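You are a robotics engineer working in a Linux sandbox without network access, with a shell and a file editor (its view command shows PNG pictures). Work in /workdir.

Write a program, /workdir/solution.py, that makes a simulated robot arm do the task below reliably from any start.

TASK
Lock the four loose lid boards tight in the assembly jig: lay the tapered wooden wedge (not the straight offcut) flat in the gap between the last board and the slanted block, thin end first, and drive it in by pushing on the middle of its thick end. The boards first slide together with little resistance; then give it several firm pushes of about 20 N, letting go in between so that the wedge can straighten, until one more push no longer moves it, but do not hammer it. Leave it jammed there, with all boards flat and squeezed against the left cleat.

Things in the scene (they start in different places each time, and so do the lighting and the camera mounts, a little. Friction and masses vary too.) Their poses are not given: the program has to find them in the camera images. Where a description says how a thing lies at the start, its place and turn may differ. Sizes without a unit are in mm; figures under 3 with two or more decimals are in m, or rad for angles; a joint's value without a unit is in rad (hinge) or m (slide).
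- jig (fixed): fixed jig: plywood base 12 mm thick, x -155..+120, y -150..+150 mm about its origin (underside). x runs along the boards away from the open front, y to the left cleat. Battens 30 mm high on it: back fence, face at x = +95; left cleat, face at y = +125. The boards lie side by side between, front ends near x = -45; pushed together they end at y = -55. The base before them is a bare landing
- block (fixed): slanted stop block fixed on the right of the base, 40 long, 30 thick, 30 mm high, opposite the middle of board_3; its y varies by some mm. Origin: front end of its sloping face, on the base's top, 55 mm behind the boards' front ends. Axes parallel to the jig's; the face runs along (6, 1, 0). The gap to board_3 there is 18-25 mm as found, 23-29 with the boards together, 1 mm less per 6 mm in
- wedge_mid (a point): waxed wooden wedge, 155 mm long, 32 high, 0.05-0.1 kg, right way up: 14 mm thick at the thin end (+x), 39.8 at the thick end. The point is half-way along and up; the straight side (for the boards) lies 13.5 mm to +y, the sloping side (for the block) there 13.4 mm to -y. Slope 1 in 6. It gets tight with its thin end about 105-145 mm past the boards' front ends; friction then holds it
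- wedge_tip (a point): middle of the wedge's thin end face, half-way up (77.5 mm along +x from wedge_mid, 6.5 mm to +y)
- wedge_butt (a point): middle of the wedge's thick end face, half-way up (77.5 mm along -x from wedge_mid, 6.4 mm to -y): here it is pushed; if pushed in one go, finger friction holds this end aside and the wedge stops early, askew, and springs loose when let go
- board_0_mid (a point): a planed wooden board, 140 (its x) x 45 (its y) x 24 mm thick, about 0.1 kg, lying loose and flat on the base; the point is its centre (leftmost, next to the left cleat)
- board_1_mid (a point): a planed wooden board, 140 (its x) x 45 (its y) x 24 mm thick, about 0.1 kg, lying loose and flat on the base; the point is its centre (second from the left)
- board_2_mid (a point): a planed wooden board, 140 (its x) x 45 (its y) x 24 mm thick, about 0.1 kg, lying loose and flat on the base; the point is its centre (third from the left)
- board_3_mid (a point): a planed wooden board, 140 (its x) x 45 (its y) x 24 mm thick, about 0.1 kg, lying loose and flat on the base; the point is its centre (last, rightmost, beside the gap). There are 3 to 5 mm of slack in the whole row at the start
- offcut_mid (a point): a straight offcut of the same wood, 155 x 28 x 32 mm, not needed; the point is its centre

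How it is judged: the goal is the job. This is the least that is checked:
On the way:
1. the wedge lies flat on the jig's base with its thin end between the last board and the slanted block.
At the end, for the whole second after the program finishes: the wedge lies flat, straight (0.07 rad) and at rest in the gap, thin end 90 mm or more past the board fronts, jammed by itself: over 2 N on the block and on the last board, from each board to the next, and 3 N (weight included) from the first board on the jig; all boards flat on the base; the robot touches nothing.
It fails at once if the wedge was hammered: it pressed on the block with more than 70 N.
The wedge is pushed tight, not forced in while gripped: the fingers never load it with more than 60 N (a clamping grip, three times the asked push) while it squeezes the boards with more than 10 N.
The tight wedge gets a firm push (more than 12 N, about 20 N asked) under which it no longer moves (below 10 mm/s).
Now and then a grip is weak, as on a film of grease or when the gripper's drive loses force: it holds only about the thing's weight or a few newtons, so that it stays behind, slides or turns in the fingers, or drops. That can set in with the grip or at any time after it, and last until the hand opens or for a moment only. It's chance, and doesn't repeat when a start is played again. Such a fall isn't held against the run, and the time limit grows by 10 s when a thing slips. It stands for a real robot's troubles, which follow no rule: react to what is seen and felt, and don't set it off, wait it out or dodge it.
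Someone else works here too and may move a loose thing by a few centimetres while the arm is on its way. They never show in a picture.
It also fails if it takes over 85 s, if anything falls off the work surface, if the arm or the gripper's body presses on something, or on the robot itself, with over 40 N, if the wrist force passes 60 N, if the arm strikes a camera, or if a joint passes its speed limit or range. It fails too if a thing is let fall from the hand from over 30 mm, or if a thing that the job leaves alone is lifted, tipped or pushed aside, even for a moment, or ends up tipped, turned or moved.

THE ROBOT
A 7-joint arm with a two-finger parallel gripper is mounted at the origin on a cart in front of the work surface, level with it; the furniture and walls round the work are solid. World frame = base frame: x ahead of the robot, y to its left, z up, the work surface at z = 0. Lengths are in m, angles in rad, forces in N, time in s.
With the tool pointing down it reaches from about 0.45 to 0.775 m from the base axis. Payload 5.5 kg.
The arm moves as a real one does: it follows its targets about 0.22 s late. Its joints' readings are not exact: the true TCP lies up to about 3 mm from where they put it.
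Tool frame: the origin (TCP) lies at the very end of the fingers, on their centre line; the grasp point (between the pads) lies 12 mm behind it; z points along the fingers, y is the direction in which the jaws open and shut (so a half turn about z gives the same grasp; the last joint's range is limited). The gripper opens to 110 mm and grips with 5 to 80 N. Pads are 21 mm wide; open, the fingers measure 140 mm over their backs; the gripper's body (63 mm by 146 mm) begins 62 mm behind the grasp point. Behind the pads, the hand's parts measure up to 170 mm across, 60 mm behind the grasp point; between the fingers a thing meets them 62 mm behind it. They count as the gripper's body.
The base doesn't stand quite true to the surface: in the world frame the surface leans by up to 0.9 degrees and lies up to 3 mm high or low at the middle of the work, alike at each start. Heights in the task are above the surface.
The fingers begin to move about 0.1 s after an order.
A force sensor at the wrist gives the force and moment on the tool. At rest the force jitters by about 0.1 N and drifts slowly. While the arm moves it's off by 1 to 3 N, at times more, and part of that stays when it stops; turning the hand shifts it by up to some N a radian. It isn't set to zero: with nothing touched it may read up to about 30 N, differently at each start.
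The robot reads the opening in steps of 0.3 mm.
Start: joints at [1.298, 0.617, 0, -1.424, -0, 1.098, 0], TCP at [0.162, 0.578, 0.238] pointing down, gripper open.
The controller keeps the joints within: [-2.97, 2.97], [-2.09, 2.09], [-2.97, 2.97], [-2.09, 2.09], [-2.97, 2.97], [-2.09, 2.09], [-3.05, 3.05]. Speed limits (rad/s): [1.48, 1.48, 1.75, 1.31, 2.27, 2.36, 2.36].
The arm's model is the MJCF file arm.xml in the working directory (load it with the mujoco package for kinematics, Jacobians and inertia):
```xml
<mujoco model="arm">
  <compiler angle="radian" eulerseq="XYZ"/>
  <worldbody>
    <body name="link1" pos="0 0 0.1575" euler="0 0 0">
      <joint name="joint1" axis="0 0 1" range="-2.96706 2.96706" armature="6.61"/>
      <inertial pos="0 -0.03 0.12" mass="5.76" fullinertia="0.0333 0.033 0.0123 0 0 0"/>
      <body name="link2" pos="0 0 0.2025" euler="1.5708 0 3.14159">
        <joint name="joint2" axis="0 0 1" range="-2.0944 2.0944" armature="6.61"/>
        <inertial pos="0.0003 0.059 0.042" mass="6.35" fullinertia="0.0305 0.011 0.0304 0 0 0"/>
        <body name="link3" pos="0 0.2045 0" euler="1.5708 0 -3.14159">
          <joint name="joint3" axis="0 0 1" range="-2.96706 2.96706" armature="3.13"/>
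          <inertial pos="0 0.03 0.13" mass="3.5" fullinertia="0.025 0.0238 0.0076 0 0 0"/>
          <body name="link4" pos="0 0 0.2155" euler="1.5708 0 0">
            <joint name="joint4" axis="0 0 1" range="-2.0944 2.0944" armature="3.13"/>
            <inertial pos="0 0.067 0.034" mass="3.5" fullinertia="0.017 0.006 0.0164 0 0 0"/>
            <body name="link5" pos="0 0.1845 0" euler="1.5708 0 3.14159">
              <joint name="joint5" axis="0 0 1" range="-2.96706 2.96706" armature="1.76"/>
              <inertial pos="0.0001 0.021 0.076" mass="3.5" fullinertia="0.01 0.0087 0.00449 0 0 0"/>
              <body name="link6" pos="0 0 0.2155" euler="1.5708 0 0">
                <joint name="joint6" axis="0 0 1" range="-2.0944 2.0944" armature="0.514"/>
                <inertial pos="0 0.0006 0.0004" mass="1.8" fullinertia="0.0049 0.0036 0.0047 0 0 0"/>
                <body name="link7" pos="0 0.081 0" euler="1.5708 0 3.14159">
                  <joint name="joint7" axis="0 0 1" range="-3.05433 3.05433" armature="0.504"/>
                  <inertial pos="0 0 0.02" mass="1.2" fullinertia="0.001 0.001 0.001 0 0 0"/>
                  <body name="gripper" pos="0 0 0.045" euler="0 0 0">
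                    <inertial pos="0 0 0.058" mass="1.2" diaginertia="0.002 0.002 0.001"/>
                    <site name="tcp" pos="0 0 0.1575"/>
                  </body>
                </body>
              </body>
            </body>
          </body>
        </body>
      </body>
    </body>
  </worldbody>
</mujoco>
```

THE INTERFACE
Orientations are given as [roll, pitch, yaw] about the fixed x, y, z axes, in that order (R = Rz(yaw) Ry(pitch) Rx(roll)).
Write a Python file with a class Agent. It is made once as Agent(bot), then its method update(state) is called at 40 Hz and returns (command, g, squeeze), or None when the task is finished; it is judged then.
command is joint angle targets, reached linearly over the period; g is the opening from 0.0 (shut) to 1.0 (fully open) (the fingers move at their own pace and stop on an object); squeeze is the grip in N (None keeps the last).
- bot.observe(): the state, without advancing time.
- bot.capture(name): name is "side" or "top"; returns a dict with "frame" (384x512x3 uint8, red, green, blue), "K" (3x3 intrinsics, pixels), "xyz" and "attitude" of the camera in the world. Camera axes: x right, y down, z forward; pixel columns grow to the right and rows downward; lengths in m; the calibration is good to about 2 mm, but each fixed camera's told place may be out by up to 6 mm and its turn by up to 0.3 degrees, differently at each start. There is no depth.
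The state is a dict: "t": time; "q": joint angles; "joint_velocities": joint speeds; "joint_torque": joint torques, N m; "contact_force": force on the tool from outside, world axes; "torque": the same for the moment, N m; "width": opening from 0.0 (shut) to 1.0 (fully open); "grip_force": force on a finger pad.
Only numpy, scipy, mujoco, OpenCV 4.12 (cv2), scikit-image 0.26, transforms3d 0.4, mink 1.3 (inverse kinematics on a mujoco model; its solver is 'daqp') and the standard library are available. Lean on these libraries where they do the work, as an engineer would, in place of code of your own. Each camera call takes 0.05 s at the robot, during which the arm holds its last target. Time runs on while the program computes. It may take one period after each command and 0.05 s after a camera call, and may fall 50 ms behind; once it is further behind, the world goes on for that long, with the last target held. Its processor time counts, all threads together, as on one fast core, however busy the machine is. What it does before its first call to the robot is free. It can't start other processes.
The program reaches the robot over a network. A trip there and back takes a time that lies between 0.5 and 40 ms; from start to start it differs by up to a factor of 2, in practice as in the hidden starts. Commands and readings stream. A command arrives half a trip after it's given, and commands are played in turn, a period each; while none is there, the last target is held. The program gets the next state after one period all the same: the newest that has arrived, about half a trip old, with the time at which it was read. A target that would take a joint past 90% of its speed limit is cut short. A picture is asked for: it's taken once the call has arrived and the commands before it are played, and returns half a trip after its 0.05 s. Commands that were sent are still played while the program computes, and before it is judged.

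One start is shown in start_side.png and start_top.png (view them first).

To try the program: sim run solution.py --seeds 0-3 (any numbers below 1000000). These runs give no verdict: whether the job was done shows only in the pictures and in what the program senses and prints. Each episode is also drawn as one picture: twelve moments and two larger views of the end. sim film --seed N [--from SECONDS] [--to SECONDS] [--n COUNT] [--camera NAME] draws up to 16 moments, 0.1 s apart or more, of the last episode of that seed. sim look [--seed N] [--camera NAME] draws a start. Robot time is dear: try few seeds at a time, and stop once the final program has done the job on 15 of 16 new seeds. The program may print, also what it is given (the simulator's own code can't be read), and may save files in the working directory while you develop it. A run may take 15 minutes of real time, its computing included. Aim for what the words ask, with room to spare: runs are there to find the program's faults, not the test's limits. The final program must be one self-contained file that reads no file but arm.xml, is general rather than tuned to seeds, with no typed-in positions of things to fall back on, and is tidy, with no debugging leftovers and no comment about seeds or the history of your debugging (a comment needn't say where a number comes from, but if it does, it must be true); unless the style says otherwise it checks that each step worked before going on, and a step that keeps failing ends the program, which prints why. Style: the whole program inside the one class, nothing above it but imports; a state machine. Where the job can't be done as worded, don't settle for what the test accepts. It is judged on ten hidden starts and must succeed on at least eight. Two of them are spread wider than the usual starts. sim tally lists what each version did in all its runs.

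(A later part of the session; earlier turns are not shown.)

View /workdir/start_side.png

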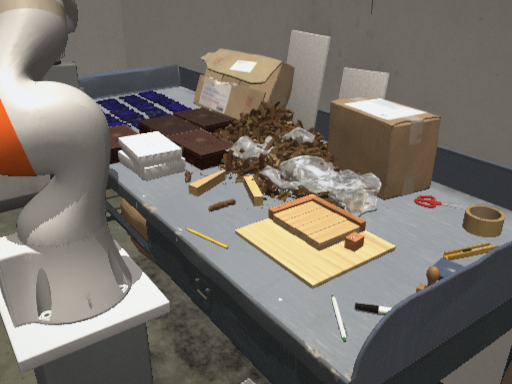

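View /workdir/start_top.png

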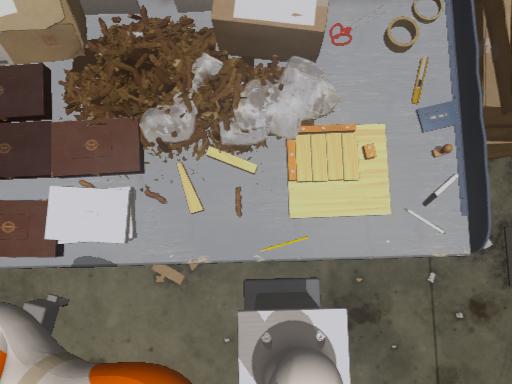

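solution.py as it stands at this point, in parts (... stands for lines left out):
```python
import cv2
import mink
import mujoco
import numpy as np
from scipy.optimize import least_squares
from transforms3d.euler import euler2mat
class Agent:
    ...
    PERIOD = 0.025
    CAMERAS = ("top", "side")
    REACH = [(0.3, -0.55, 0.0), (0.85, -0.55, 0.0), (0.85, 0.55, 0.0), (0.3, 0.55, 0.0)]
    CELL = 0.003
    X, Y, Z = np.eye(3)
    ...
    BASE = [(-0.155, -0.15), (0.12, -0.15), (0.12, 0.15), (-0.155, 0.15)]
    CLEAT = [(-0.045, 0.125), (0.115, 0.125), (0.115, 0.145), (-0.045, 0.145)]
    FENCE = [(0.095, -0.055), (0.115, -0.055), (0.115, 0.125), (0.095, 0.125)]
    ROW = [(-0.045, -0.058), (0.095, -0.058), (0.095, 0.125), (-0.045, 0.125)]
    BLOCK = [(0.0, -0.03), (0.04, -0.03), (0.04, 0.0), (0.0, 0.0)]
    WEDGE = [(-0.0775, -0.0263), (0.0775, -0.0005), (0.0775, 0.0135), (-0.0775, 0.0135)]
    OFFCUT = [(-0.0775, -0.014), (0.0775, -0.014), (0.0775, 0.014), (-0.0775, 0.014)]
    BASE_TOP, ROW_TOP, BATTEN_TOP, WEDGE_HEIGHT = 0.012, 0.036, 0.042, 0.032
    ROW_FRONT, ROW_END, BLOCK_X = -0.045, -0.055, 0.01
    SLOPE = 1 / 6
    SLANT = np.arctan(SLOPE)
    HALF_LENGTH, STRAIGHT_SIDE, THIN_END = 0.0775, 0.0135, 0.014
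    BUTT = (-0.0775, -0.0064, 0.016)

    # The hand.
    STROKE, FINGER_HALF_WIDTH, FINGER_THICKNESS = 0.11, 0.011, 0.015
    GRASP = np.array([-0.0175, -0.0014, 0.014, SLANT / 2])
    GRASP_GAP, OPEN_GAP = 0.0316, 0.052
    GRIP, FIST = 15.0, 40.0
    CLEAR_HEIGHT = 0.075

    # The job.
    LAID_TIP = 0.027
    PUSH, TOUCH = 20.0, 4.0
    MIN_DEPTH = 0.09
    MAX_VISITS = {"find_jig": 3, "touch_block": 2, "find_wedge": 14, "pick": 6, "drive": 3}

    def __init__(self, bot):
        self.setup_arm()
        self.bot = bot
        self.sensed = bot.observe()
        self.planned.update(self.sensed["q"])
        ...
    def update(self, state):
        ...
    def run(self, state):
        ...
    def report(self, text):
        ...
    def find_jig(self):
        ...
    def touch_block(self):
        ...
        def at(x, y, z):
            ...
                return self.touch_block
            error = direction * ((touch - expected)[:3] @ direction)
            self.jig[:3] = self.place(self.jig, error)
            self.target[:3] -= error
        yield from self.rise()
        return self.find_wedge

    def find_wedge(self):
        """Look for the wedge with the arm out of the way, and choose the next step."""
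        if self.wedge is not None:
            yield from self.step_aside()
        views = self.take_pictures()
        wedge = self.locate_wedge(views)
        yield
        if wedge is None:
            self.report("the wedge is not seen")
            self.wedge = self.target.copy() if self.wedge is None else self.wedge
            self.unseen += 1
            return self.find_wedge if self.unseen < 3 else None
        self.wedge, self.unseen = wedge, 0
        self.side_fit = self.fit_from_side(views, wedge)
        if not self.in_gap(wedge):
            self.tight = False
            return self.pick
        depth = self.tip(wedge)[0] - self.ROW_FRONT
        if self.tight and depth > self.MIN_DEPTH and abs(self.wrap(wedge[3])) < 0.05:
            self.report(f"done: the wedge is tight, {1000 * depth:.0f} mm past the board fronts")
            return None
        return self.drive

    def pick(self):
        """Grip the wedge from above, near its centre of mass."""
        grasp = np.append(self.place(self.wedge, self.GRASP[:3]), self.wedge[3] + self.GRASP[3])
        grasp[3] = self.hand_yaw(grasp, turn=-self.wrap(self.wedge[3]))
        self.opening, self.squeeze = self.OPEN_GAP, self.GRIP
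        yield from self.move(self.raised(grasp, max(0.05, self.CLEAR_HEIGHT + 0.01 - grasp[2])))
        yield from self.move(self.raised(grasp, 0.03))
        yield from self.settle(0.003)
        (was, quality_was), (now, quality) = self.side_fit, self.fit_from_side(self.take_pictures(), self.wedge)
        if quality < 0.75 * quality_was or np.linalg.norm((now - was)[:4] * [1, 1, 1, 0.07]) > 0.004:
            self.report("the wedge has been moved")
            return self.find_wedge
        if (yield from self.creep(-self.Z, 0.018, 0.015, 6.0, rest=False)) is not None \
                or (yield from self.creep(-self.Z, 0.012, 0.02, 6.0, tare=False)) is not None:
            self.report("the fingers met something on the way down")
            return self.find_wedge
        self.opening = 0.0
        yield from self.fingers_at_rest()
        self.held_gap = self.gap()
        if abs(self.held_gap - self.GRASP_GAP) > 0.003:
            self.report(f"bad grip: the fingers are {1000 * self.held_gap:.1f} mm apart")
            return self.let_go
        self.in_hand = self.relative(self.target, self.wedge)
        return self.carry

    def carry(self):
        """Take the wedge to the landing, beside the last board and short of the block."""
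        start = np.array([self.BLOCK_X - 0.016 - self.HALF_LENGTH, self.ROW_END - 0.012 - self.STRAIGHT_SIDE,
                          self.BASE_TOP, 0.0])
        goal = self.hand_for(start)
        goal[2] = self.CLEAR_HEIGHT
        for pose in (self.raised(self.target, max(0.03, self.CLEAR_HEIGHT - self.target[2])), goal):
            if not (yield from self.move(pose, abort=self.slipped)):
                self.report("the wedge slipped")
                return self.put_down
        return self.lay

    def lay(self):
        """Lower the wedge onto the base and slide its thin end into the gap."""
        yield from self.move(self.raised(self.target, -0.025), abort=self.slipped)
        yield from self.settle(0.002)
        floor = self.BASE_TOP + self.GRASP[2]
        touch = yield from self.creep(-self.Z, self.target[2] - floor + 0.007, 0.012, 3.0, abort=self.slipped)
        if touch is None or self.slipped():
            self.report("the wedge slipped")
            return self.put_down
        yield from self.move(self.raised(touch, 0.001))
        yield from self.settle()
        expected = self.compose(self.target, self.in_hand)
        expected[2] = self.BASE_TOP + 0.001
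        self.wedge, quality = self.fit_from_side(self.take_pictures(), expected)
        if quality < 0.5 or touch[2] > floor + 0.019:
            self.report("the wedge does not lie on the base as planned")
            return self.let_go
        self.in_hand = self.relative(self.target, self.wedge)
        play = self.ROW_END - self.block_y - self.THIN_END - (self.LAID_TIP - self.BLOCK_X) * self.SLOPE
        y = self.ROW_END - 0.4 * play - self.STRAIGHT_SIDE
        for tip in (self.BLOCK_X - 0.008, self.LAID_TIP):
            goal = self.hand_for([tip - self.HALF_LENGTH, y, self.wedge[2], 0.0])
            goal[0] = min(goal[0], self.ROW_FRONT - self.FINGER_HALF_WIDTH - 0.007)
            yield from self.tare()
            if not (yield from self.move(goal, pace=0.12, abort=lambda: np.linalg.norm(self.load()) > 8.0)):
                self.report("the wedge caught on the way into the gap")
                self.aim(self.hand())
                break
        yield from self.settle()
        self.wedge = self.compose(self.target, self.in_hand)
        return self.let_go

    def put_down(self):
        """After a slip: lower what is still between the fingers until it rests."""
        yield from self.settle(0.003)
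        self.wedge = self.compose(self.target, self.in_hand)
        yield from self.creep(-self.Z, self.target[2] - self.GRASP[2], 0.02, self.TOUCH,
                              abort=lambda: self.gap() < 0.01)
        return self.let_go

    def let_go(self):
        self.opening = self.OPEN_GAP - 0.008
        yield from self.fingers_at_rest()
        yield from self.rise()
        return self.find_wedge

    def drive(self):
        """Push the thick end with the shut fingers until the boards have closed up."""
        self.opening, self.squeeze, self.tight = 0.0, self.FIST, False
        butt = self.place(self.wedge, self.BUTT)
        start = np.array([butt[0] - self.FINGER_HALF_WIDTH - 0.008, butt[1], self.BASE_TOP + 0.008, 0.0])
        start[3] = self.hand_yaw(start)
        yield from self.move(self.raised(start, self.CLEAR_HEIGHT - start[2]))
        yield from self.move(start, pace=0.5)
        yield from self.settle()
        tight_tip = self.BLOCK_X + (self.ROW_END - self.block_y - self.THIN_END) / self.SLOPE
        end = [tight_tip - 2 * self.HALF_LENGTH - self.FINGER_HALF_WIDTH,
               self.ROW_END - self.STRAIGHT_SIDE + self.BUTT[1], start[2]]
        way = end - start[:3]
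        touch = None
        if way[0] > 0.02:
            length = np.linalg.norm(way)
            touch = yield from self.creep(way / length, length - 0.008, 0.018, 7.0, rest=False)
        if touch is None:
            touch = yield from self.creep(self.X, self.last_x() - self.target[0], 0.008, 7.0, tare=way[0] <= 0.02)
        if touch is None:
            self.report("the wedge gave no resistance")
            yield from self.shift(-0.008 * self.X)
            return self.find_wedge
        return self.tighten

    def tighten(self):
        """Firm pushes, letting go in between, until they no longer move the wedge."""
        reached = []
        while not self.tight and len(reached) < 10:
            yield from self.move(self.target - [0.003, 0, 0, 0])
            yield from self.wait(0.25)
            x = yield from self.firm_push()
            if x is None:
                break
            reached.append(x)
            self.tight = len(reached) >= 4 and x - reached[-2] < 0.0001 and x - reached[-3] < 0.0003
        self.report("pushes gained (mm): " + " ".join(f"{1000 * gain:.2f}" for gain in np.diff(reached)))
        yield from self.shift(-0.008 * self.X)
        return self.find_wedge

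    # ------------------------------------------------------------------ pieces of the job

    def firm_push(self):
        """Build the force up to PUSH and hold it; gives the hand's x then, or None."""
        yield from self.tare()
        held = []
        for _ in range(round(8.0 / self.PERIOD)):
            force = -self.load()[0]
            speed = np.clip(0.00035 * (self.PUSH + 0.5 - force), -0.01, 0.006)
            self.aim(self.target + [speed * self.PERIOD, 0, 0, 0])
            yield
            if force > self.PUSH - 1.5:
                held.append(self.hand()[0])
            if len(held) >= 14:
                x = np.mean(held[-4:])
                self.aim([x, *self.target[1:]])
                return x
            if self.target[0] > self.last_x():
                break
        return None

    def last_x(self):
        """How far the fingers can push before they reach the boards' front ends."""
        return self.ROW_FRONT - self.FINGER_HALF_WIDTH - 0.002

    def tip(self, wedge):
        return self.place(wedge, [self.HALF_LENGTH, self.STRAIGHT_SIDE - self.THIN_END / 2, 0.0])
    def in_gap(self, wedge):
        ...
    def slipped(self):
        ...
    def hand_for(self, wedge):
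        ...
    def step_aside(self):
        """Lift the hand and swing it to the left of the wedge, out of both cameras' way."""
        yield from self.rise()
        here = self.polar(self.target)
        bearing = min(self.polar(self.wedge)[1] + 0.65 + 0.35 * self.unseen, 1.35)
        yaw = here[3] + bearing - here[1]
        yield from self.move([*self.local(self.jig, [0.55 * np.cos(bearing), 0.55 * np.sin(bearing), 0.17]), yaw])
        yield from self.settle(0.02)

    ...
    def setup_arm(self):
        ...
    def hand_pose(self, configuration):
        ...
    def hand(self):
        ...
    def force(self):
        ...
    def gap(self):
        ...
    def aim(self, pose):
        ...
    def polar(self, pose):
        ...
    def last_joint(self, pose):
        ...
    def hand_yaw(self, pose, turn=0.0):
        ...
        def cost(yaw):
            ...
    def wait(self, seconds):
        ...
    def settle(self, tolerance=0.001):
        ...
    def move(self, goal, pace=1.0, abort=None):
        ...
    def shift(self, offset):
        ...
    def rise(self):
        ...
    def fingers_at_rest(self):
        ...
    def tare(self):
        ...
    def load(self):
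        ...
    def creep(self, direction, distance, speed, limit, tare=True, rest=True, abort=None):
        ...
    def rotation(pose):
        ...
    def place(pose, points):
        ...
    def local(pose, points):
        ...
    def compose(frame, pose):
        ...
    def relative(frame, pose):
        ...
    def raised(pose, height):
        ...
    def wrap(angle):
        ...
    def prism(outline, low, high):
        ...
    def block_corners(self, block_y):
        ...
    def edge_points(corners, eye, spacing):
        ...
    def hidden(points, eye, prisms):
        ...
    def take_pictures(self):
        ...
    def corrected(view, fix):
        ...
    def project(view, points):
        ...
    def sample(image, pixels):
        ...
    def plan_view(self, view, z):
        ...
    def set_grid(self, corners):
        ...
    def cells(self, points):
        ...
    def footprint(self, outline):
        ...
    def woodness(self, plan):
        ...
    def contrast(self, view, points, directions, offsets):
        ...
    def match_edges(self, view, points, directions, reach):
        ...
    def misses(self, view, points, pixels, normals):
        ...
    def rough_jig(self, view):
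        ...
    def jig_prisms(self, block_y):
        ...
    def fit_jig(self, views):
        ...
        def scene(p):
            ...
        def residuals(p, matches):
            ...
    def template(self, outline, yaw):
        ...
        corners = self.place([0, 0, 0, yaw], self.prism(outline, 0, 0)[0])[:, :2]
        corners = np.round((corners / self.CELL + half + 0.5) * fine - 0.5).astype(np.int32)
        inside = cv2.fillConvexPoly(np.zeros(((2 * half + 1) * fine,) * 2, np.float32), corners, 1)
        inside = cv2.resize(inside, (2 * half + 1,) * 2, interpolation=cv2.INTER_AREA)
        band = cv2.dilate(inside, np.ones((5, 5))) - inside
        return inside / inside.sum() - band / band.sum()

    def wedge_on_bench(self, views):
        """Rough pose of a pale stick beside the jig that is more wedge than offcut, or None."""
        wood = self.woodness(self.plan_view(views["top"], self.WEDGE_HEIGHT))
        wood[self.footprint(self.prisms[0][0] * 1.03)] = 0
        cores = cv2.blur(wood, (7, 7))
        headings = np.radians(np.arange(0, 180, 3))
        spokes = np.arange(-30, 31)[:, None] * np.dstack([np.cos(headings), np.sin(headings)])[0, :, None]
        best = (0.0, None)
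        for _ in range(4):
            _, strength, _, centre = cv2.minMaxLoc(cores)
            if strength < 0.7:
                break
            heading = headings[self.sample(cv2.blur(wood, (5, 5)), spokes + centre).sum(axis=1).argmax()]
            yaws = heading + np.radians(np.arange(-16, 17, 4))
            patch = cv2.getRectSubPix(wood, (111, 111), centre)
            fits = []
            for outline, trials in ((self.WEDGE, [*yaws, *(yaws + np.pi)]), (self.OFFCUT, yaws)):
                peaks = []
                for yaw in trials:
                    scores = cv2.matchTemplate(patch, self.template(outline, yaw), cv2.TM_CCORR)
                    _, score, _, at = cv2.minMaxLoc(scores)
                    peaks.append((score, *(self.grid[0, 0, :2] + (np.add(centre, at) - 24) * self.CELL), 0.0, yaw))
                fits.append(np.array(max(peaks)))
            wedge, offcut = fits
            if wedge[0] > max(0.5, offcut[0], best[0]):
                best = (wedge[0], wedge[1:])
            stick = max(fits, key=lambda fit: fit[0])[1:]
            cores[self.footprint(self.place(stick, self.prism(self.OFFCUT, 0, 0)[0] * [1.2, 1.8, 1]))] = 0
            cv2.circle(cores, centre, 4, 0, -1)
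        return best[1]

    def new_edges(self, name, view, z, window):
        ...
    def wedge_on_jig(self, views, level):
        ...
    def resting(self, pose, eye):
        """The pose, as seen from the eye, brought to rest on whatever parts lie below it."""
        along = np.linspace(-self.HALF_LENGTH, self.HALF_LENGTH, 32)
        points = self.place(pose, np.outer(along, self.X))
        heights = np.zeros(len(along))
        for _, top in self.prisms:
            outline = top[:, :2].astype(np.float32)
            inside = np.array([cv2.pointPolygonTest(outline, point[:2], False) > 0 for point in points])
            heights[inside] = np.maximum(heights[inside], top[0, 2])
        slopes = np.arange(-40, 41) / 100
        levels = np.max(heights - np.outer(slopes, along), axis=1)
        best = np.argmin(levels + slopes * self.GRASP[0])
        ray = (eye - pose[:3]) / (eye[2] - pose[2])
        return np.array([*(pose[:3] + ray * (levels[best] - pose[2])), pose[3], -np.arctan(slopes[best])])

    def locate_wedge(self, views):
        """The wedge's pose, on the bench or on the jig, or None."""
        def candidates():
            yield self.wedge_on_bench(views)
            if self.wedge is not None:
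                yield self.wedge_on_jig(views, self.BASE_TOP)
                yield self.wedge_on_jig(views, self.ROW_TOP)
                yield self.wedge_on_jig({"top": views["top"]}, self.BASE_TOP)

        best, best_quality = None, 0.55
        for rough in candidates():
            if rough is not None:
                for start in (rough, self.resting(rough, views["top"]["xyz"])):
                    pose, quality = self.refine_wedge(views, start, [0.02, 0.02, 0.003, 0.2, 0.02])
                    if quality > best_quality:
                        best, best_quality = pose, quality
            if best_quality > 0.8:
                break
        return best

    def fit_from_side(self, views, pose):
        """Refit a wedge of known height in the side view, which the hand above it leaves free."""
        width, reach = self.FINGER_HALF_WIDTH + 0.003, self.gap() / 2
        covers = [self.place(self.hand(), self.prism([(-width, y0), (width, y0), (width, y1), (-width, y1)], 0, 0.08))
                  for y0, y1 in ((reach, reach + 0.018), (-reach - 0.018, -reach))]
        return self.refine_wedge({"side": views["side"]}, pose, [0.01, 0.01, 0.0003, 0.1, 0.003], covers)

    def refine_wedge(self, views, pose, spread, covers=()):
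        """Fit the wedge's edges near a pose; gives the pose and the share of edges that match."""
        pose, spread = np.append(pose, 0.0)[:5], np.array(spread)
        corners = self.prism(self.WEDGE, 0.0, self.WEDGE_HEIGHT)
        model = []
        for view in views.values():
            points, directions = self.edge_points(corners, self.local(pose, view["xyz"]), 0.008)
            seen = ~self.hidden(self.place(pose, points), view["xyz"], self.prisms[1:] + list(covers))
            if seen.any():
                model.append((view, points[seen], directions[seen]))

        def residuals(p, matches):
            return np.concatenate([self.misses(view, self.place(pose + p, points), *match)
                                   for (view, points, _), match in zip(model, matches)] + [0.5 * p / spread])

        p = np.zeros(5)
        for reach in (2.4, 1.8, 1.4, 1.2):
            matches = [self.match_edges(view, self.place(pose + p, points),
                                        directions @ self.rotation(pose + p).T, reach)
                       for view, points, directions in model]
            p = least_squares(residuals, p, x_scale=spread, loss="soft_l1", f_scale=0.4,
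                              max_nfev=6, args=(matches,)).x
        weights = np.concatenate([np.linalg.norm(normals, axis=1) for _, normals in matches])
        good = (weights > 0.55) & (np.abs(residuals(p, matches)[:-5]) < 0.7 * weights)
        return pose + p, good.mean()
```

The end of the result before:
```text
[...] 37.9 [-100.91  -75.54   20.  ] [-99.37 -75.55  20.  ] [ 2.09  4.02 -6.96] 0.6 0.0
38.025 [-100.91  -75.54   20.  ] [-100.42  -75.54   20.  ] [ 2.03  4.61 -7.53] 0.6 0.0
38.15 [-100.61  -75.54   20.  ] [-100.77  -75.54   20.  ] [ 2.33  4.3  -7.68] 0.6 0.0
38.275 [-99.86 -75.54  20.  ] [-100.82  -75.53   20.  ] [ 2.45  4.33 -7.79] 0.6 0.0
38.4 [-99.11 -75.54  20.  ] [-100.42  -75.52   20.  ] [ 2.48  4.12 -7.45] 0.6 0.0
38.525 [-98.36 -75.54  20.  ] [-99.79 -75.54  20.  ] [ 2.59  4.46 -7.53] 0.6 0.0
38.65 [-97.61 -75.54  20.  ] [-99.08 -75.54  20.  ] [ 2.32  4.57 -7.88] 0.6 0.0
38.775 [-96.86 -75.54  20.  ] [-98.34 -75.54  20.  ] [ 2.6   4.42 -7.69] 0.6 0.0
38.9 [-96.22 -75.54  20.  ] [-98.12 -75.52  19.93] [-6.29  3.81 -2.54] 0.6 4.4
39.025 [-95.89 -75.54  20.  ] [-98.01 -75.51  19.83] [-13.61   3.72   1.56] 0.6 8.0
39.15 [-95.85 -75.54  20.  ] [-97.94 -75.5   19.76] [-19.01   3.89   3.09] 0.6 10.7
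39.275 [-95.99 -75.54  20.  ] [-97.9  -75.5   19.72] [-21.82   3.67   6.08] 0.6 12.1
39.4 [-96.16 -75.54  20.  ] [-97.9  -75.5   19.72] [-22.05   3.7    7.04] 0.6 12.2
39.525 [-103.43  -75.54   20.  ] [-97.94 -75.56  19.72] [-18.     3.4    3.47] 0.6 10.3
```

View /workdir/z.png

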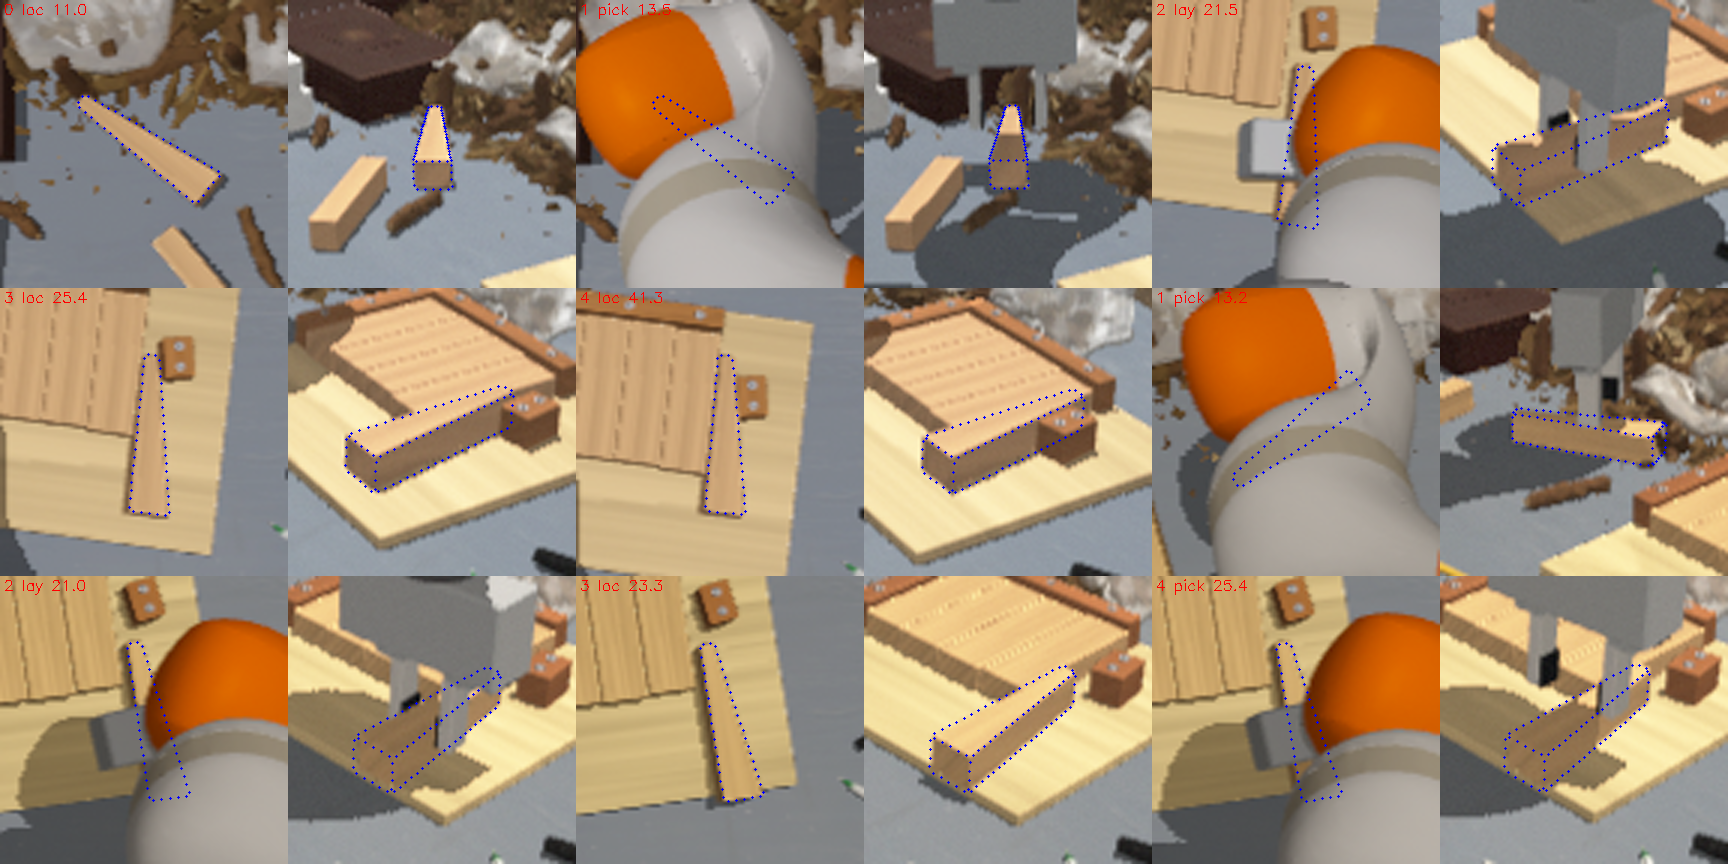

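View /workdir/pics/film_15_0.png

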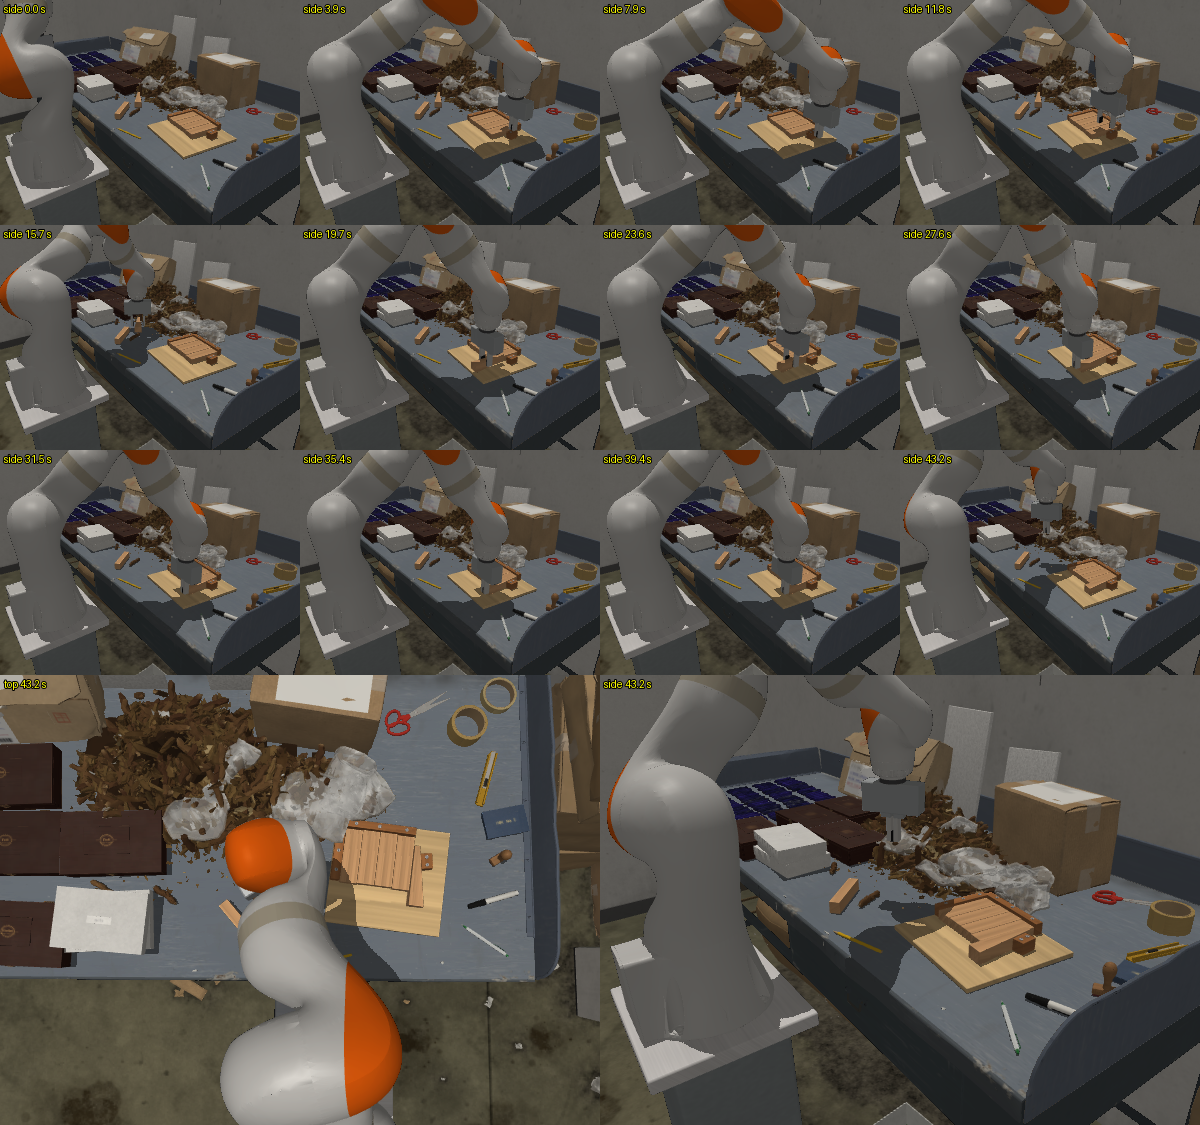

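```bash
cd /workdir; cat > zoom.py <<'E'
import sys,pickle,numpy as np,cv2
exec(open('solution.py').read())
a=Agent.__new__(Agent);ims=[]
for f in sys.argv[1:]:
    R=pickle.load(open(f,'rb'));s=R['S'][-1]
    X,Y=np.meshgrid(np.arange(-.11,.125,.0005),np.arange(.0,-.12,-.0005))
    row=[]
    for v in s['v'].values():
        im=cv2.remap(v['image'],*np.moveaxis(a.project(v,np.dstack([X,Y,X*0+.044])).astype('f4'),-1,0),cv2.INTER_CUBIC)[...,::-1].copy()
        im[110,::8]=(255,0,0);im[110,1::8]=(255,0,0);row.append(im)
    ims.append(np.hstack(row))
ims+=[ims[0]*0]*(-len(ims)%2)
cv2.imwrite('z.png',np.vstack([np.hstack(ims[i:i+2]) for i in range(0,len(ims),2)]))
E
python zoom.py runs/223846_1299.pkl; python -c "
import cv2;cv2.imwrite('z.png',cv2.resize(cv2.imread('z.png')[:,:940],None,fx=2,fy=2))
import pickle,numpy as np
exec(open('solution.py').read())
a=Agent.__new__(Agent);R=pickle.load(open('runs/223846_1299.pkl','rb'));a.__dict__.update(R)
v={n:{**x,'image':x['image'].astype('f4')} for n,x in R['S'][-1]['v'].items()}
p=a.wedge_on_bench(v);print(p,a.project(v['top'],p[:3]+[0,0,.032]))
for z in (.012,):
  for n in (['top'],['side'],['top','side']): print(n,a.refine_wedge({k:v[k] for k in n},[-.0095,-.0685,z,0],[.02,.02,.0003,.2,.002]))
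"
```

View /workdir/z.png

```text
[-0.19237836  0.36034366  0.          3.80481777] [208.13287733 211.02758376]
['top'] (array([-8.06301652e-03, -6.81411187e-02,  1.20113540e-02,  3.46388943e-02,
       -6.26810986e-05]), np.float64(0.9347826086956522))
['side'] (array([-9.39121072e-03, -6.89014073e-02,  1.20062793e-02,  1.19036181e-02,
       -2.11162175e-05]), np.float64(0.6756756756756757))
['top', 'side'] (array([-0.00884187, -0.06838468,  0.01182057,  0.02574496,  0.00033492]), np.float64(0.7583333333333333))
```

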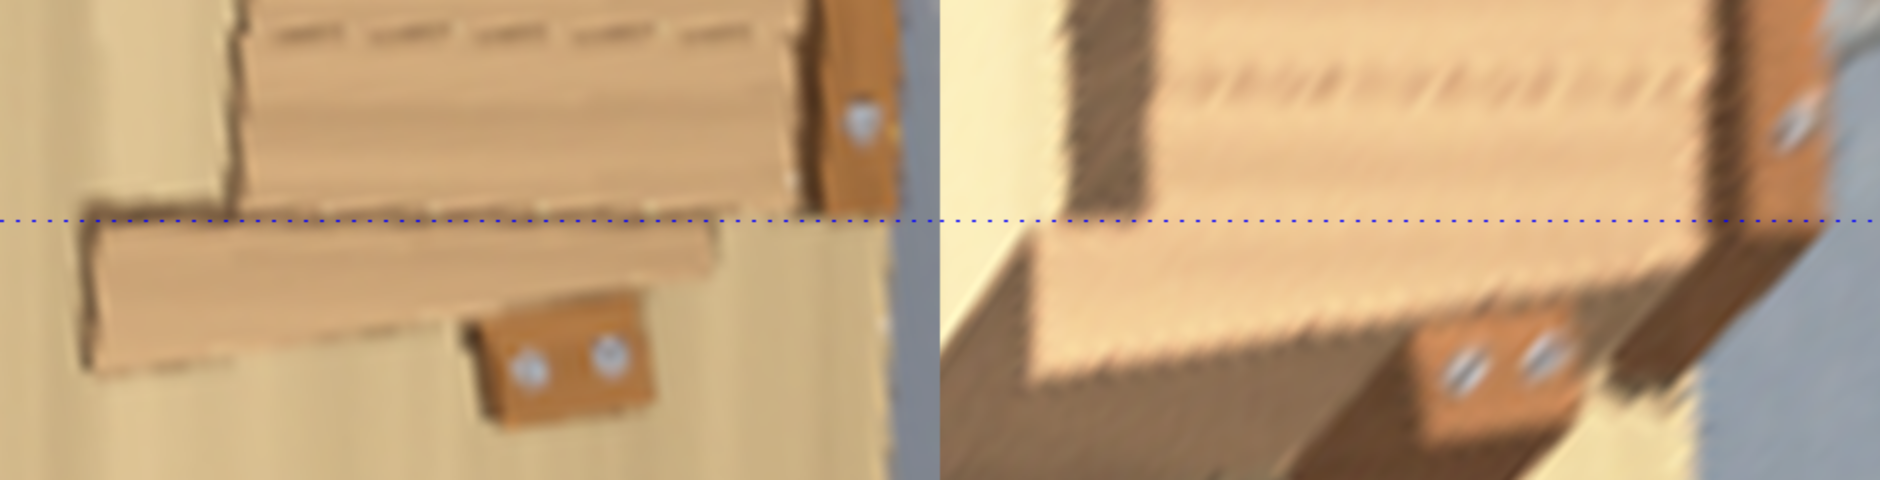

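```bash
cd /workdir; python - <<'E'
s=open('solution.py').read()
def rep(a,b):
    global s
    assert s.count(a)==1,(s.count(a),a)
    s=s.replace(a,b)
def between(a,b,new):
    global s
    i=s.index(a);j=s.index(b,i);s=s[:i]+new+s[j:]
between("    GRASP = np.array","    # The job",'''    GRASP_HEIGHT, CLEAR_HEIGHT = 0.016, 0.08
    GRIP, LIGHT_GRIP, FIST = 15.0, 5.0, 40.0

''')
rep("    BUTT = (","    MASS_CENTRE = -0.0124\n    BUTT = (")
rep("slopes * self.GRASP[0]","slopes * self.MASS_CENTRE")
rep("    MIN_DEPTH = 0.09\n","    MIN_DEPTH, MAX_SKEW = 0.09, 0.07\n    LAST_LOOK = 78.0\n")
between("    def find_wedge","    def drive",'''    def find_wedge(self):
        """Look for the wedge with the arm out of the way, and choose the next step."""
        if self.wedge is not None or self.unseen:
            yield from self.step_aside()
        self.views = self.take_pictures()
        wedge = self.locate_wedge(self.views)
        yield
        if wedge is None:
            self.unseen += 1
            self.report("the wedge is not seen" + (", giving up" if self.unseen == 3 else ""))
            return self.find_wedge if self.unseen < 3 else None
        self.stayed = self.wedge is not None and self.distance(wedge, self.wedge) < 0.003
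        self.wedge, self.unseen = wedge, 0
        if not self.in_gap(wedge):
            self.tight = False
            return self.pick
        depth = self.tip(wedge)[0] - self.ROW_FRONT
        if self.tight and depth > self.MIN_DEPTH and abs(self.wrap(wedge[3])) < self.MAX_SKEW:
            self.report(f"done: the wedge is tight, {1000 * depth:.0f} mm past the board fronts")
            return None
        return self.drive

    def pick(self):
        """Grip the wedge from above."""
        grasp, thickness, self.opening = self.choose_grasp()
        grasp[3] = self.hand_yaw(grasp, turn=-self.wrap(self.wedge[3]))
        self.squeeze = self.GRIP
        hover = 0.028 + 0.02 * abs(self.wedge[4])
        yield from self.move(self.raised(grasp, max(0.05, self.CLEAR_HEIGHT + 0.01 - grasp[2])))
        yield from self.move(self.raised(grasp, hover))
        yield from self.settle(0.003)
        if not self.stayed and not self.over_jig(self.wedge) and self.wedge_has_moved():
            self.report("the wedge seems to have been moved")
            return self.find_wedge
        if (yield from self.creep(-self.Z, hover, 0.015, 5.0)) is not None:
            self.report("the fingers met something on the way down")
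            return self.find_wedge
        self.release_gap, self.opening = thickness + 0.01, 0.0
        yield from self.fingers_at_rest()
        self.held_gap = self.gap()
        if abs(self.held_gap - thickness) > 0.003:
            self.report(f"bad grip: the fingers are {1000 * self.held_gap:.1f} mm apart")
            return self.let_go
        self.in_hand = self.relative(self.target, self.wedge)
        return self.carry

    def carry(self):
        """Take the wedge to above the landing, beside the last board and short of the block."""
        goal = self.hand_for([self.BLOCK_X - 0.016 - self.HALF_LENGTH,
                              self.ROW_END - 0.014 - self.STRAIGHT_SIDE, self.BASE_TOP, 0.0])
        goal[2] = self.CLEAR_HEIGHT
        lifted = self.raised(self.target, max(0.03, self.CLEAR_HEIGHT - self.target[2]))
        for pose in (lifted, goal, self.raised(goal, -0.03)):
            if not (yield from self.move(pose, abort=self.slipped)):
                return self.put_down
        return self.lay

    def lay(self):
        """Lower the wedge onto the base and slide its thin end into the gap."""
        floor = self.BASE_TOP + self.GRASP_HEIGHT
        yield from self.settle(0.002)
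        touch = yield from self.creep(-self.Z, self.target[2] - floor + 0.008, 0.012, 3.0, abort=self.slipped)
        if touch is not None and touch[2] > floor + 0.004:
            self.report("the wedge touched down early: pressing it flat through a light grip")
            self.squeeze = self.LIGHT_GRIP
            yield from self.wait(0.2)
            yield from self.creep(-self.Z, self.target[2] - floor, 0.012, 18.0, tare=False, abort=self.slipped)
            self.squeeze, touch = self.GRIP, self.target
        if touch is None or self.slipped():
            return self.put_down
        yield from self.move(self.raised(touch, 0.001))
        yield from self.settle()
        play = self.ROW_END - self.block_y - self.THIN_END - (self.LAID_TIP - self.BLOCK_X) * self.SLOPE
        y = self.ROW_END - 0.4 * play - self.STRAIGHT_SIDE
        yield from self.tare()
        for tip in (self.BLOCK_X - 0.008, self.LAID_TIP):
            goal = self.hand_for([tip - self.HALF_LENGTH, y, 0.0, 0.0])
            goal[2] = self.target[2]
            if not (yield from self.move(goal, 0.12, lambda: self.slipped() or np.linalg.norm(self.load()[:2]) > 8.0)):
                self.report("the wedge caught or slipped on the way into the gap")
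                self.aim(self.hand())
                break
        yield from self.settle()
        self.wedge = self.compose(self.target, self.in_hand)
        return self.let_go

    def put_down(self):
        """After a slip: lower whatever is still between the fingers until it rests."""
        self.report("the wedge slipped")
        yield from self.settle(0.003)
        self.wedge = self.compose(self.target, self.in_hand)
        yield from self.creep(-self.Z, self.target[2] - self.GRASP_HEIGHT, 0.02, self.TOUCH,
                              abort=lambda: self.gap() < 0.01)
        return self.let_go

    def let_go(self):
        if self.gap() > 0.01:
            self.opening = max(self.release_gap, self.gap() + 0.006)
            yield from self.fingers_at_rest()
        return self.find_wedge

''')
rep('''            yield from self.move(self.target - [0.003, 0, 0, 0])
            yield from self.wait(0.25)
''','''            yield from self.move(np.append(self.target[0] - 0.0025, line[1:]))
            yield from self.wait(0.3)
''')
rep("        reached = []\n","        line, reached = self.target, []\n")
rep('''        yield from self.shift(-0.008 * self.X)
        return self.find_wedge

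    # ---''','''        yield from self.shift(-0.008 * self.X)
        if self.tight and self.sensed["t"] > self.LAST_LOOK:
            self.report("done: the wedge feels tight; no time is left to look at it")
            yield from self.settle()
            return None
        self.wedge = np.array([self.target[0] + 0.008 + self.FINGER_HALF_WIDTH + self.HALF_LENGTH,
                               self.ROW_END - self.STRAIGHT_SIDE, self.BASE_TOP, 0.0])
        return self.find_wedge

    # ---''')
between("    def firm_push","            yield\n            if force",'''    def firm_push(self):
        """Build the force up to PUSH, yielding sideways, and hold it; gives the hand's x then, or None."""
        yield from self.tare()
        held = []
        for _ in range(round(8.0 / self.PERIOD)):
            load = self.load()
            force = -load[0]
            speed = [0.00022 * (self.PUSH - force), 0.0, 0.0, 0.0]
            if force > self.TOUCH:
                speed[1:3] = 0.0001 * load[1], 0.0001 * max(load[2] - 3.0, 0.0)
            self.aim(self.target + np.clip(speed, -0.01, 0.005) * self.PERIOD)
''')
rep('''    def last_x''','''    def choose_grasp(self):
        """Hand pose, wedge thickness there and jaw opening: near the centre of mass, clear of other things."""
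        red, _, blue = np.moveaxis(self.plan_view(self.views["top"], self.WEDGE_HEIGHT), -1, 0)
        outline = self.prism(self.WEDGE, 0, 0)[0]
        busy = (red - blue > 0.15 * red) & ~self.footprint(self.prisms[0][0] * 1.04)
        busy &= ~self.footprint(self.place(self.wedge, outline * [1.1, 1, 1] + np.sign(outline + 0.0003) * 0.008))
        for _, top in self.prisms:
            if top[0, 2] > self.wedge[2] + self.GRASP_HEIGHT - 0.004:
                busy |= self.footprint(top)
        options = []
        for step, along in enumerate(self.MASS_CENTRE - 0.005 - 0.011 * np.arange(4)):
            thickness = self.THIN_END + (self.HALF_LENGTH - along + self.FINGER_HALF_WIDTH / 2) * self.SLOPE
            pose = np.append(self.place(self.wedge, [along, along * self.SLOPE / 2, self.GRASP_HEIGHT]),
                             self.wedge[3] + self.SLANT / 2)
            for room, risk in ((0.0105, 0), (0.0065, 6)):
                opening = thickness + 2 * room
                clashes = sum((busy & self.footprint(finger[0])).sum() for finger in self.fingers(pose, opening, 0.004))
                options.append((clashes + 2 * step + risk, pose, thickness, opening))
        return min(options, key=lambda option: option[0])[1:]

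    def fingers(self, hand, opening, margin):
        """The two fingers as prisms, grown by a margin."""
        x, inner = self.FINGER_HALF_WIDTH + margin, opening / 2
        outer = inner + self.FINGER_THICKNESS + margin
        return [self.place(hand, self.prism([(-x, y0), (x, y0), (x, y1), (-x, y1)], 0.0, 0.08))
                for y0, y1 in ((inner, outer), (-outer, -inner))]

    def over_jig(self, pose):
        return cv2.pointPolygonTest(np.float32(self.BASE), (pose[0], pose[1]), True) > -0.04

    def distance(self, a, b):
        """How far apart two poses of the wedge are, its turn included."""
        return np.linalg.norm([*(a - b[:len(a)] if len(b) >= len(a) else a[:4] - b)[:2], self.HALF_LENGTH * self.wrap(a[3] - b[3])])

    def last_x''')
rep("[*(a - b[:len(a)] if len(b) >= len(a) else a[:4] - b)[:2], ","[*(a[:2] - b[:2]), ")
rep("bearing = min(self.polar(self.wedge)[1] + 0.65 + 0.35 * self.unseen, 1.35)",
    "bearing = 1.3 if self.unseen else min(self.polar(self.wedge)[1] + 0.65, 1.3)")
between("    def locate_wedge","    def refine_wedge",'''    def locate_wedge(self, views):
        """The wedge's pose, on the bench or on the jig, or None."""
        searches = [lambda: self.wedge_on_bench(views)]
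        if self.wedge is not None:
            on_jig = [lambda: self.wedge_on_jig(views, self.BASE_TOP),
                      lambda: self.wedge_on_jig({"top": views["top"]}, self.BASE_TOP),
                      lambda: self.wedge_on_jig(views, self.ROW_TOP)]
            searches = on_jig + searches if self.over_jig(self.wedge) else searches + on_jig
        best, best_quality = None, 0.55
        for search in searches:
            rough = search()
            if rough is not None:
                for start in (rough, self.resting(rough, views["top"]["xyz"])):
                    pose, quality = self.refine_wedge(views, start, [0.02, 0.02, 0.003, 0.2, 0.02])
                    if quality > best_quality:
                        best, best_quality = pose, quality
            if best_quality > 0.75:
                break
        return best

    def wedge_has_moved(self):
        """Compare the side view, which the hand above the wedge leaves free, with the last look."""
        covers = self.fingers(self.hand(), self.gap(), 0.003)
        (was, quality_was), (now, quality) = (
            self.refine_wedge({"side": views["side"]}, self.wedge, [0.01, 0.01, 0.0003, 0.1, 0.003], covers)
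            for views in (self.views, self.take_pictures()))
        return quality < 0.75 * quality_was or self.distance(was, now) > 0.0045

''')
rep('''        cores = cv2.blur(wood, (7, 7))
''','''        arm = self.behind_arm(views["top"]["xyz"])
        wood[arm] = 0
        cores = cv2.blur(wood, (7, 7))
''')
between("            if wedge[0] > max(0.5","            cv2.circle(cores",'''            stick = max(fits, key=lambda fit: fit[0])[1:]
            area = self.footprint(self.place(stick, self.prism(self.OFFCUT, 0, 0)[0] * [1.2, 1.8, 1]))
            if wedge[0] > max(0.5, offcut[0], best[0]) and not (area & arm).any():
                best = (wedge[0], wedge[1:])
            cores[area] = 0
''')
rep('''    def wedge_on_bench''','''    def behind_arm(self, eye):
        """The cells that the arm may hide from the eye."""
        self.measured.update(self.sensed["q"])
        joints = self.local(self.jig, self.measured.data.xpos[2:])
        mask = np.zeros(self.grid.shape[:2], np.uint8)
        for point in np.linspace(joints[:-1], joints[1:], 6).reshape(-1, 3):
            scale = (eye[2] - self.WEDGE_HEIGHT) / (eye[2] - point[2])
            u, v = self.cells(eye + (point - eye) * scale)
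            cv2.circle(mask, (round(u), round(v)), round(0.075 * scale / self.CELL), 1, -1)
        return mask > 0

    def wedge_on_bench''')
open('solution.py','w').write(s)
d=open('dbg.part').read()
d=d[:d.index("    def fit_from_side")]+'''    def wedge_has_moved(s):
        s.Q=[];tp=s.take_pictures;v=tp();s.take_pictures=lambda:v
        r=super().wedge_has_moved();del s.take_pictures
        print('   moved',r,np.round(s.Q,2),np.round(1e3*s.distance(*s.P[-2:]),1));s.keep('pick',v,s.wedge);return r
    def choose_grasp(s):
        r=super().choose_grasp();print('   grasp thick %.1f open %.1f'%(1e3*r[1],1e3*r[2]));return r
    def firm_push(s):
        n=len(s.L);r=yield from super().firm_push();L=np.array(s.L[n:]);F=L[:,9:12]-s.zero
        s.PF.append('%.0f/%.0f/%.0f'%(-F[:,0].min(),F[-1,1],F[-1,2]));return r
    def tighten(s):
        s.PF=[];r=yield from super().tighten();print('   F',*s.PF,'tip by touch %.1f pred %.1f'%(1e3*(s.wedge[0]+.0775),1e3*(.01+6*(-.069-s.block_y))));return r
'''
d=d.replace("s.Q.append(r[1]);","s.Q.append(r[1]);s.P.append(r[0]);").replace("s.L=[];","s.L=[];s.P=[];").replace("hand=s.hand(),","hand=s.hand(),jq=s.sensed['q'],")
open('dbg.part','w').write(d)
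E
cat solution.py dbg.part > dev.py; sim run dev.py --seeds 1-4
```

```text
seed 1: ran (44.79 s, 0.35 s of it while the program computed)
  peaks (forces smoothed over 0.04 s; joint_speed as a share of its limit): {'wrist_N': 22.78, 'joint_speed': 0.69}
  printed:
      0.0 end find_jig [ 0.5686 -0.129  -0.005   0.1172 -0.0036  0.0072] 
     11.0 end touch_block [ 0.5669 -0.1305  0.0001  0.1172 -0.0036  0.0072] 
       locate [ 0.0446  0.3152 -0.0008  2.0148 -0.0018] [0.97 0.97] 0.62s
     11.5 end find_wedge  
       grasp thick 30.7 open 43.7
       moved False [0.95 0.88] 2.5
     16.2 end pick  gap 30.7
     18.2 end carry  gap 30.7
     22.6 end lay  
     23.0 end let_go  
       locate [-0.0524 -0.0731  0.0131 -0.0019  0.0029] [0.96 0.96] 0.16s
     24.8 end find_wedge  
     31.1 end drive  
     41.2 s  pushes gained (mm): 0.05 0.03 0.01
       F 19/0/4 20/-2/5 20/-1/6 20/-1/5 tip by touch 82.8 pred 85.6
     41.4 end tighten  
       locate [ 0.0049 -0.0696  0.0127 -0.0046  0.0026] [0.95 0.95] 0.17s
     43.5 s  done: the wedge is tight, 127 mm past the board fronts
     43.5 end find_wedge  
    runs/224046_1427.pkl
seed 2: stopped at 32.65 s: the force at the wrist passed 60 N (32.65 s, 1.22 s of it while the program computed)
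  peaks (forces smoothed over 0.04 s; joint_speed as a share of its limit): {'wrist_N': 61.28, 'joint_speed': 0.75}; upsets: ['wedge was moved 19 mm at 1.9 s']
  printed:
      0.0 end find_jig [ 0.5443 -0.1598 -0.0013 -0.1047 -0.0053  0.0132] 
     11.0 end touch_block [ 0.5372 -0.1646  0.     -0.1047 -0.0053  0.0132] 
       locate [-0.0269  0.3108 -0.0015  5.1027  0.0011] [0.92 0.92] 0.62s
     11.5 end find_wedge  
       grasp thick 30.7 open 51.7
       moved True [0.93 0.76] 5.5
     13.9 s  the wedge seems to have been moved
     13.9 end pick  gap 51.8
       locate [-0.027   0.3109 -0.0016  5.1018 -0.0007] [0.93 0.93] 0.59s
     16.1 end find_wedge  
       grasp thick 30.7 open 51.7
     20.5 end pick  gap 30.7
     23.1 end carry  gap 30.7
     27.4 end lay  
     27.8 end let_go  
       locate [ 0.0276  0.1421  0.0046 -0.029  -0.0172] [0.52 0.52 0.61 0.54 0.34 0.33] 0.91s
     30.1 end find_wedge  
       grasp thick 30.7 open 51.7
     32.5 s  the fingers met something on the way down
     32.5 end pick  gap 51.8
seed 3: ran (50.77 s, 0.74 s of it while the program computed)
  peaks (forces smoothed over 0.04 s; joint_speed as a share of its limit): {'wrist_N': 22.89, 'joint_speed': 0.75}; upsets: ['wedge was moved 25 mm at 1.5 s']
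  printed:
      0.0 end find_jig [ 0.6211 -0.2229 -0.0032  0.0228 -0.0018  0.0027] 
     11.6 end touch_block [ 0.6167 -0.2222 -0.0009  0.0228 -0.0018  0.0027] 
       locate [-0.1435  0.4476 -0.0022  3.6764 -0.0003] [0.99 0.99] 0.61s
     12.1 end find_wedge  
       grasp thick 30.7 open 51.7
       moved True [0.97 0.71] 5.2
     14.3 s  the wedge seems to have been moved
     14.3 end pick  gap 51.8
       locate [-0.1435  0.4476 -0.0023  3.6762 -0.0001] [0.98 0.98] 0.61s
     16.5 end find_wedge  
       grasp thick 30.7 open 51.7
     21.0 end pick  gap 31.3
     24.1 end carry  gap 31.3
     28.7 end lay  
     29.2 end let_go  
       locate [-0.0476 -0.0729  0.013   0.0095 -0.0084] [0.89 0.89] 0.16s
     31.0 end find_wedge  
     37.0 end drive  
     47.3 s  pushes gained (mm): 0.03 0.01 0.01
       F 19/1/4 20/-0/6 20/0/7 20/-0/7 tip by touch 82.5 pred 84.2
     47.5 end tighten  
       locate [ 0.0058 -0.0679  0.0113  0.0125  0.0091] [0.78 0.78] 0.16s
     49.5 s  done: the wedge is tight, 128 mm past the board fronts
     49.5 end find_wedge  
    runs/224054_1429.pkl
seed 4: ran (50.35 s, 0.53 s of it while the program computed)
  peaks (forces smoothed over 0.04 s; joint_speed as a share of its limit): {'wrist_N': 23.15, 'joint_speed': 0.74}
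  printed:
      0.0 end find_jig [ 0.5578 -0.1657 -0.0062 -0.1068  0.0015  0.0124] 
     11.1 end touch_block [ 0.5566 -0.1655  0.0003 -0.1068  0.0015  0.0124] 
       locate [-0.0166  0.3512 -0.0013  3.1815 -0.0191] [0.81 0.81] 0.40s
     11.5 end find_wedge  
       grasp thick 30.7 open 51.7
       moved True [0.83 0.6 ] 7.1
     13.4 s  the wedge seems to have been moved
     13.4 end pick  gap 51.8
       locate [-0.0166  0.3511 -0.0012  3.1847 -0.0204] [0.8 0.8] 0.38s
     15.5 end find_wedge  
       grasp thick 30.7 open 51.7
     20.1 end pick  gap 29.0
     23.0 end carry  gap 29.0
     27.3 end lay  
     27.8 end let_go  
       locate [-0.0611 -0.075   0.0133  6.2569 -0.008 ] [0.9  0.62] 0.17s
     29.7 end find_wedge  
     36.8 end drive  
     46.8 s  pushes gained (mm): 0.02 0.02 0.01
       F 20/-0/4 20/-1/5 20/-1/6 20/-1/6 tip by touch 84.3 pred 84.0
     47.0 end tighten  
       locate [ 0.0072 -0.0676  0.0119  0.0132  0.0073] [0.78 0.78] 0.19s
     49.0 s  done: the wedge is tight, 130 mm past the board fronts
     49.0 end find_wedge  
    runs/224055_1430.pkl
seed 1 drawn, picture: /workdir/pics/film_19_1.png
seed 2 drawn, picture: /workdir/pics/film_19_2.png
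seed 3 drawn, picture: /workdir/pics/film_19_3.png
seed 4 drawn, picture: /workdir/pics/film_19_4.png
4 run
```

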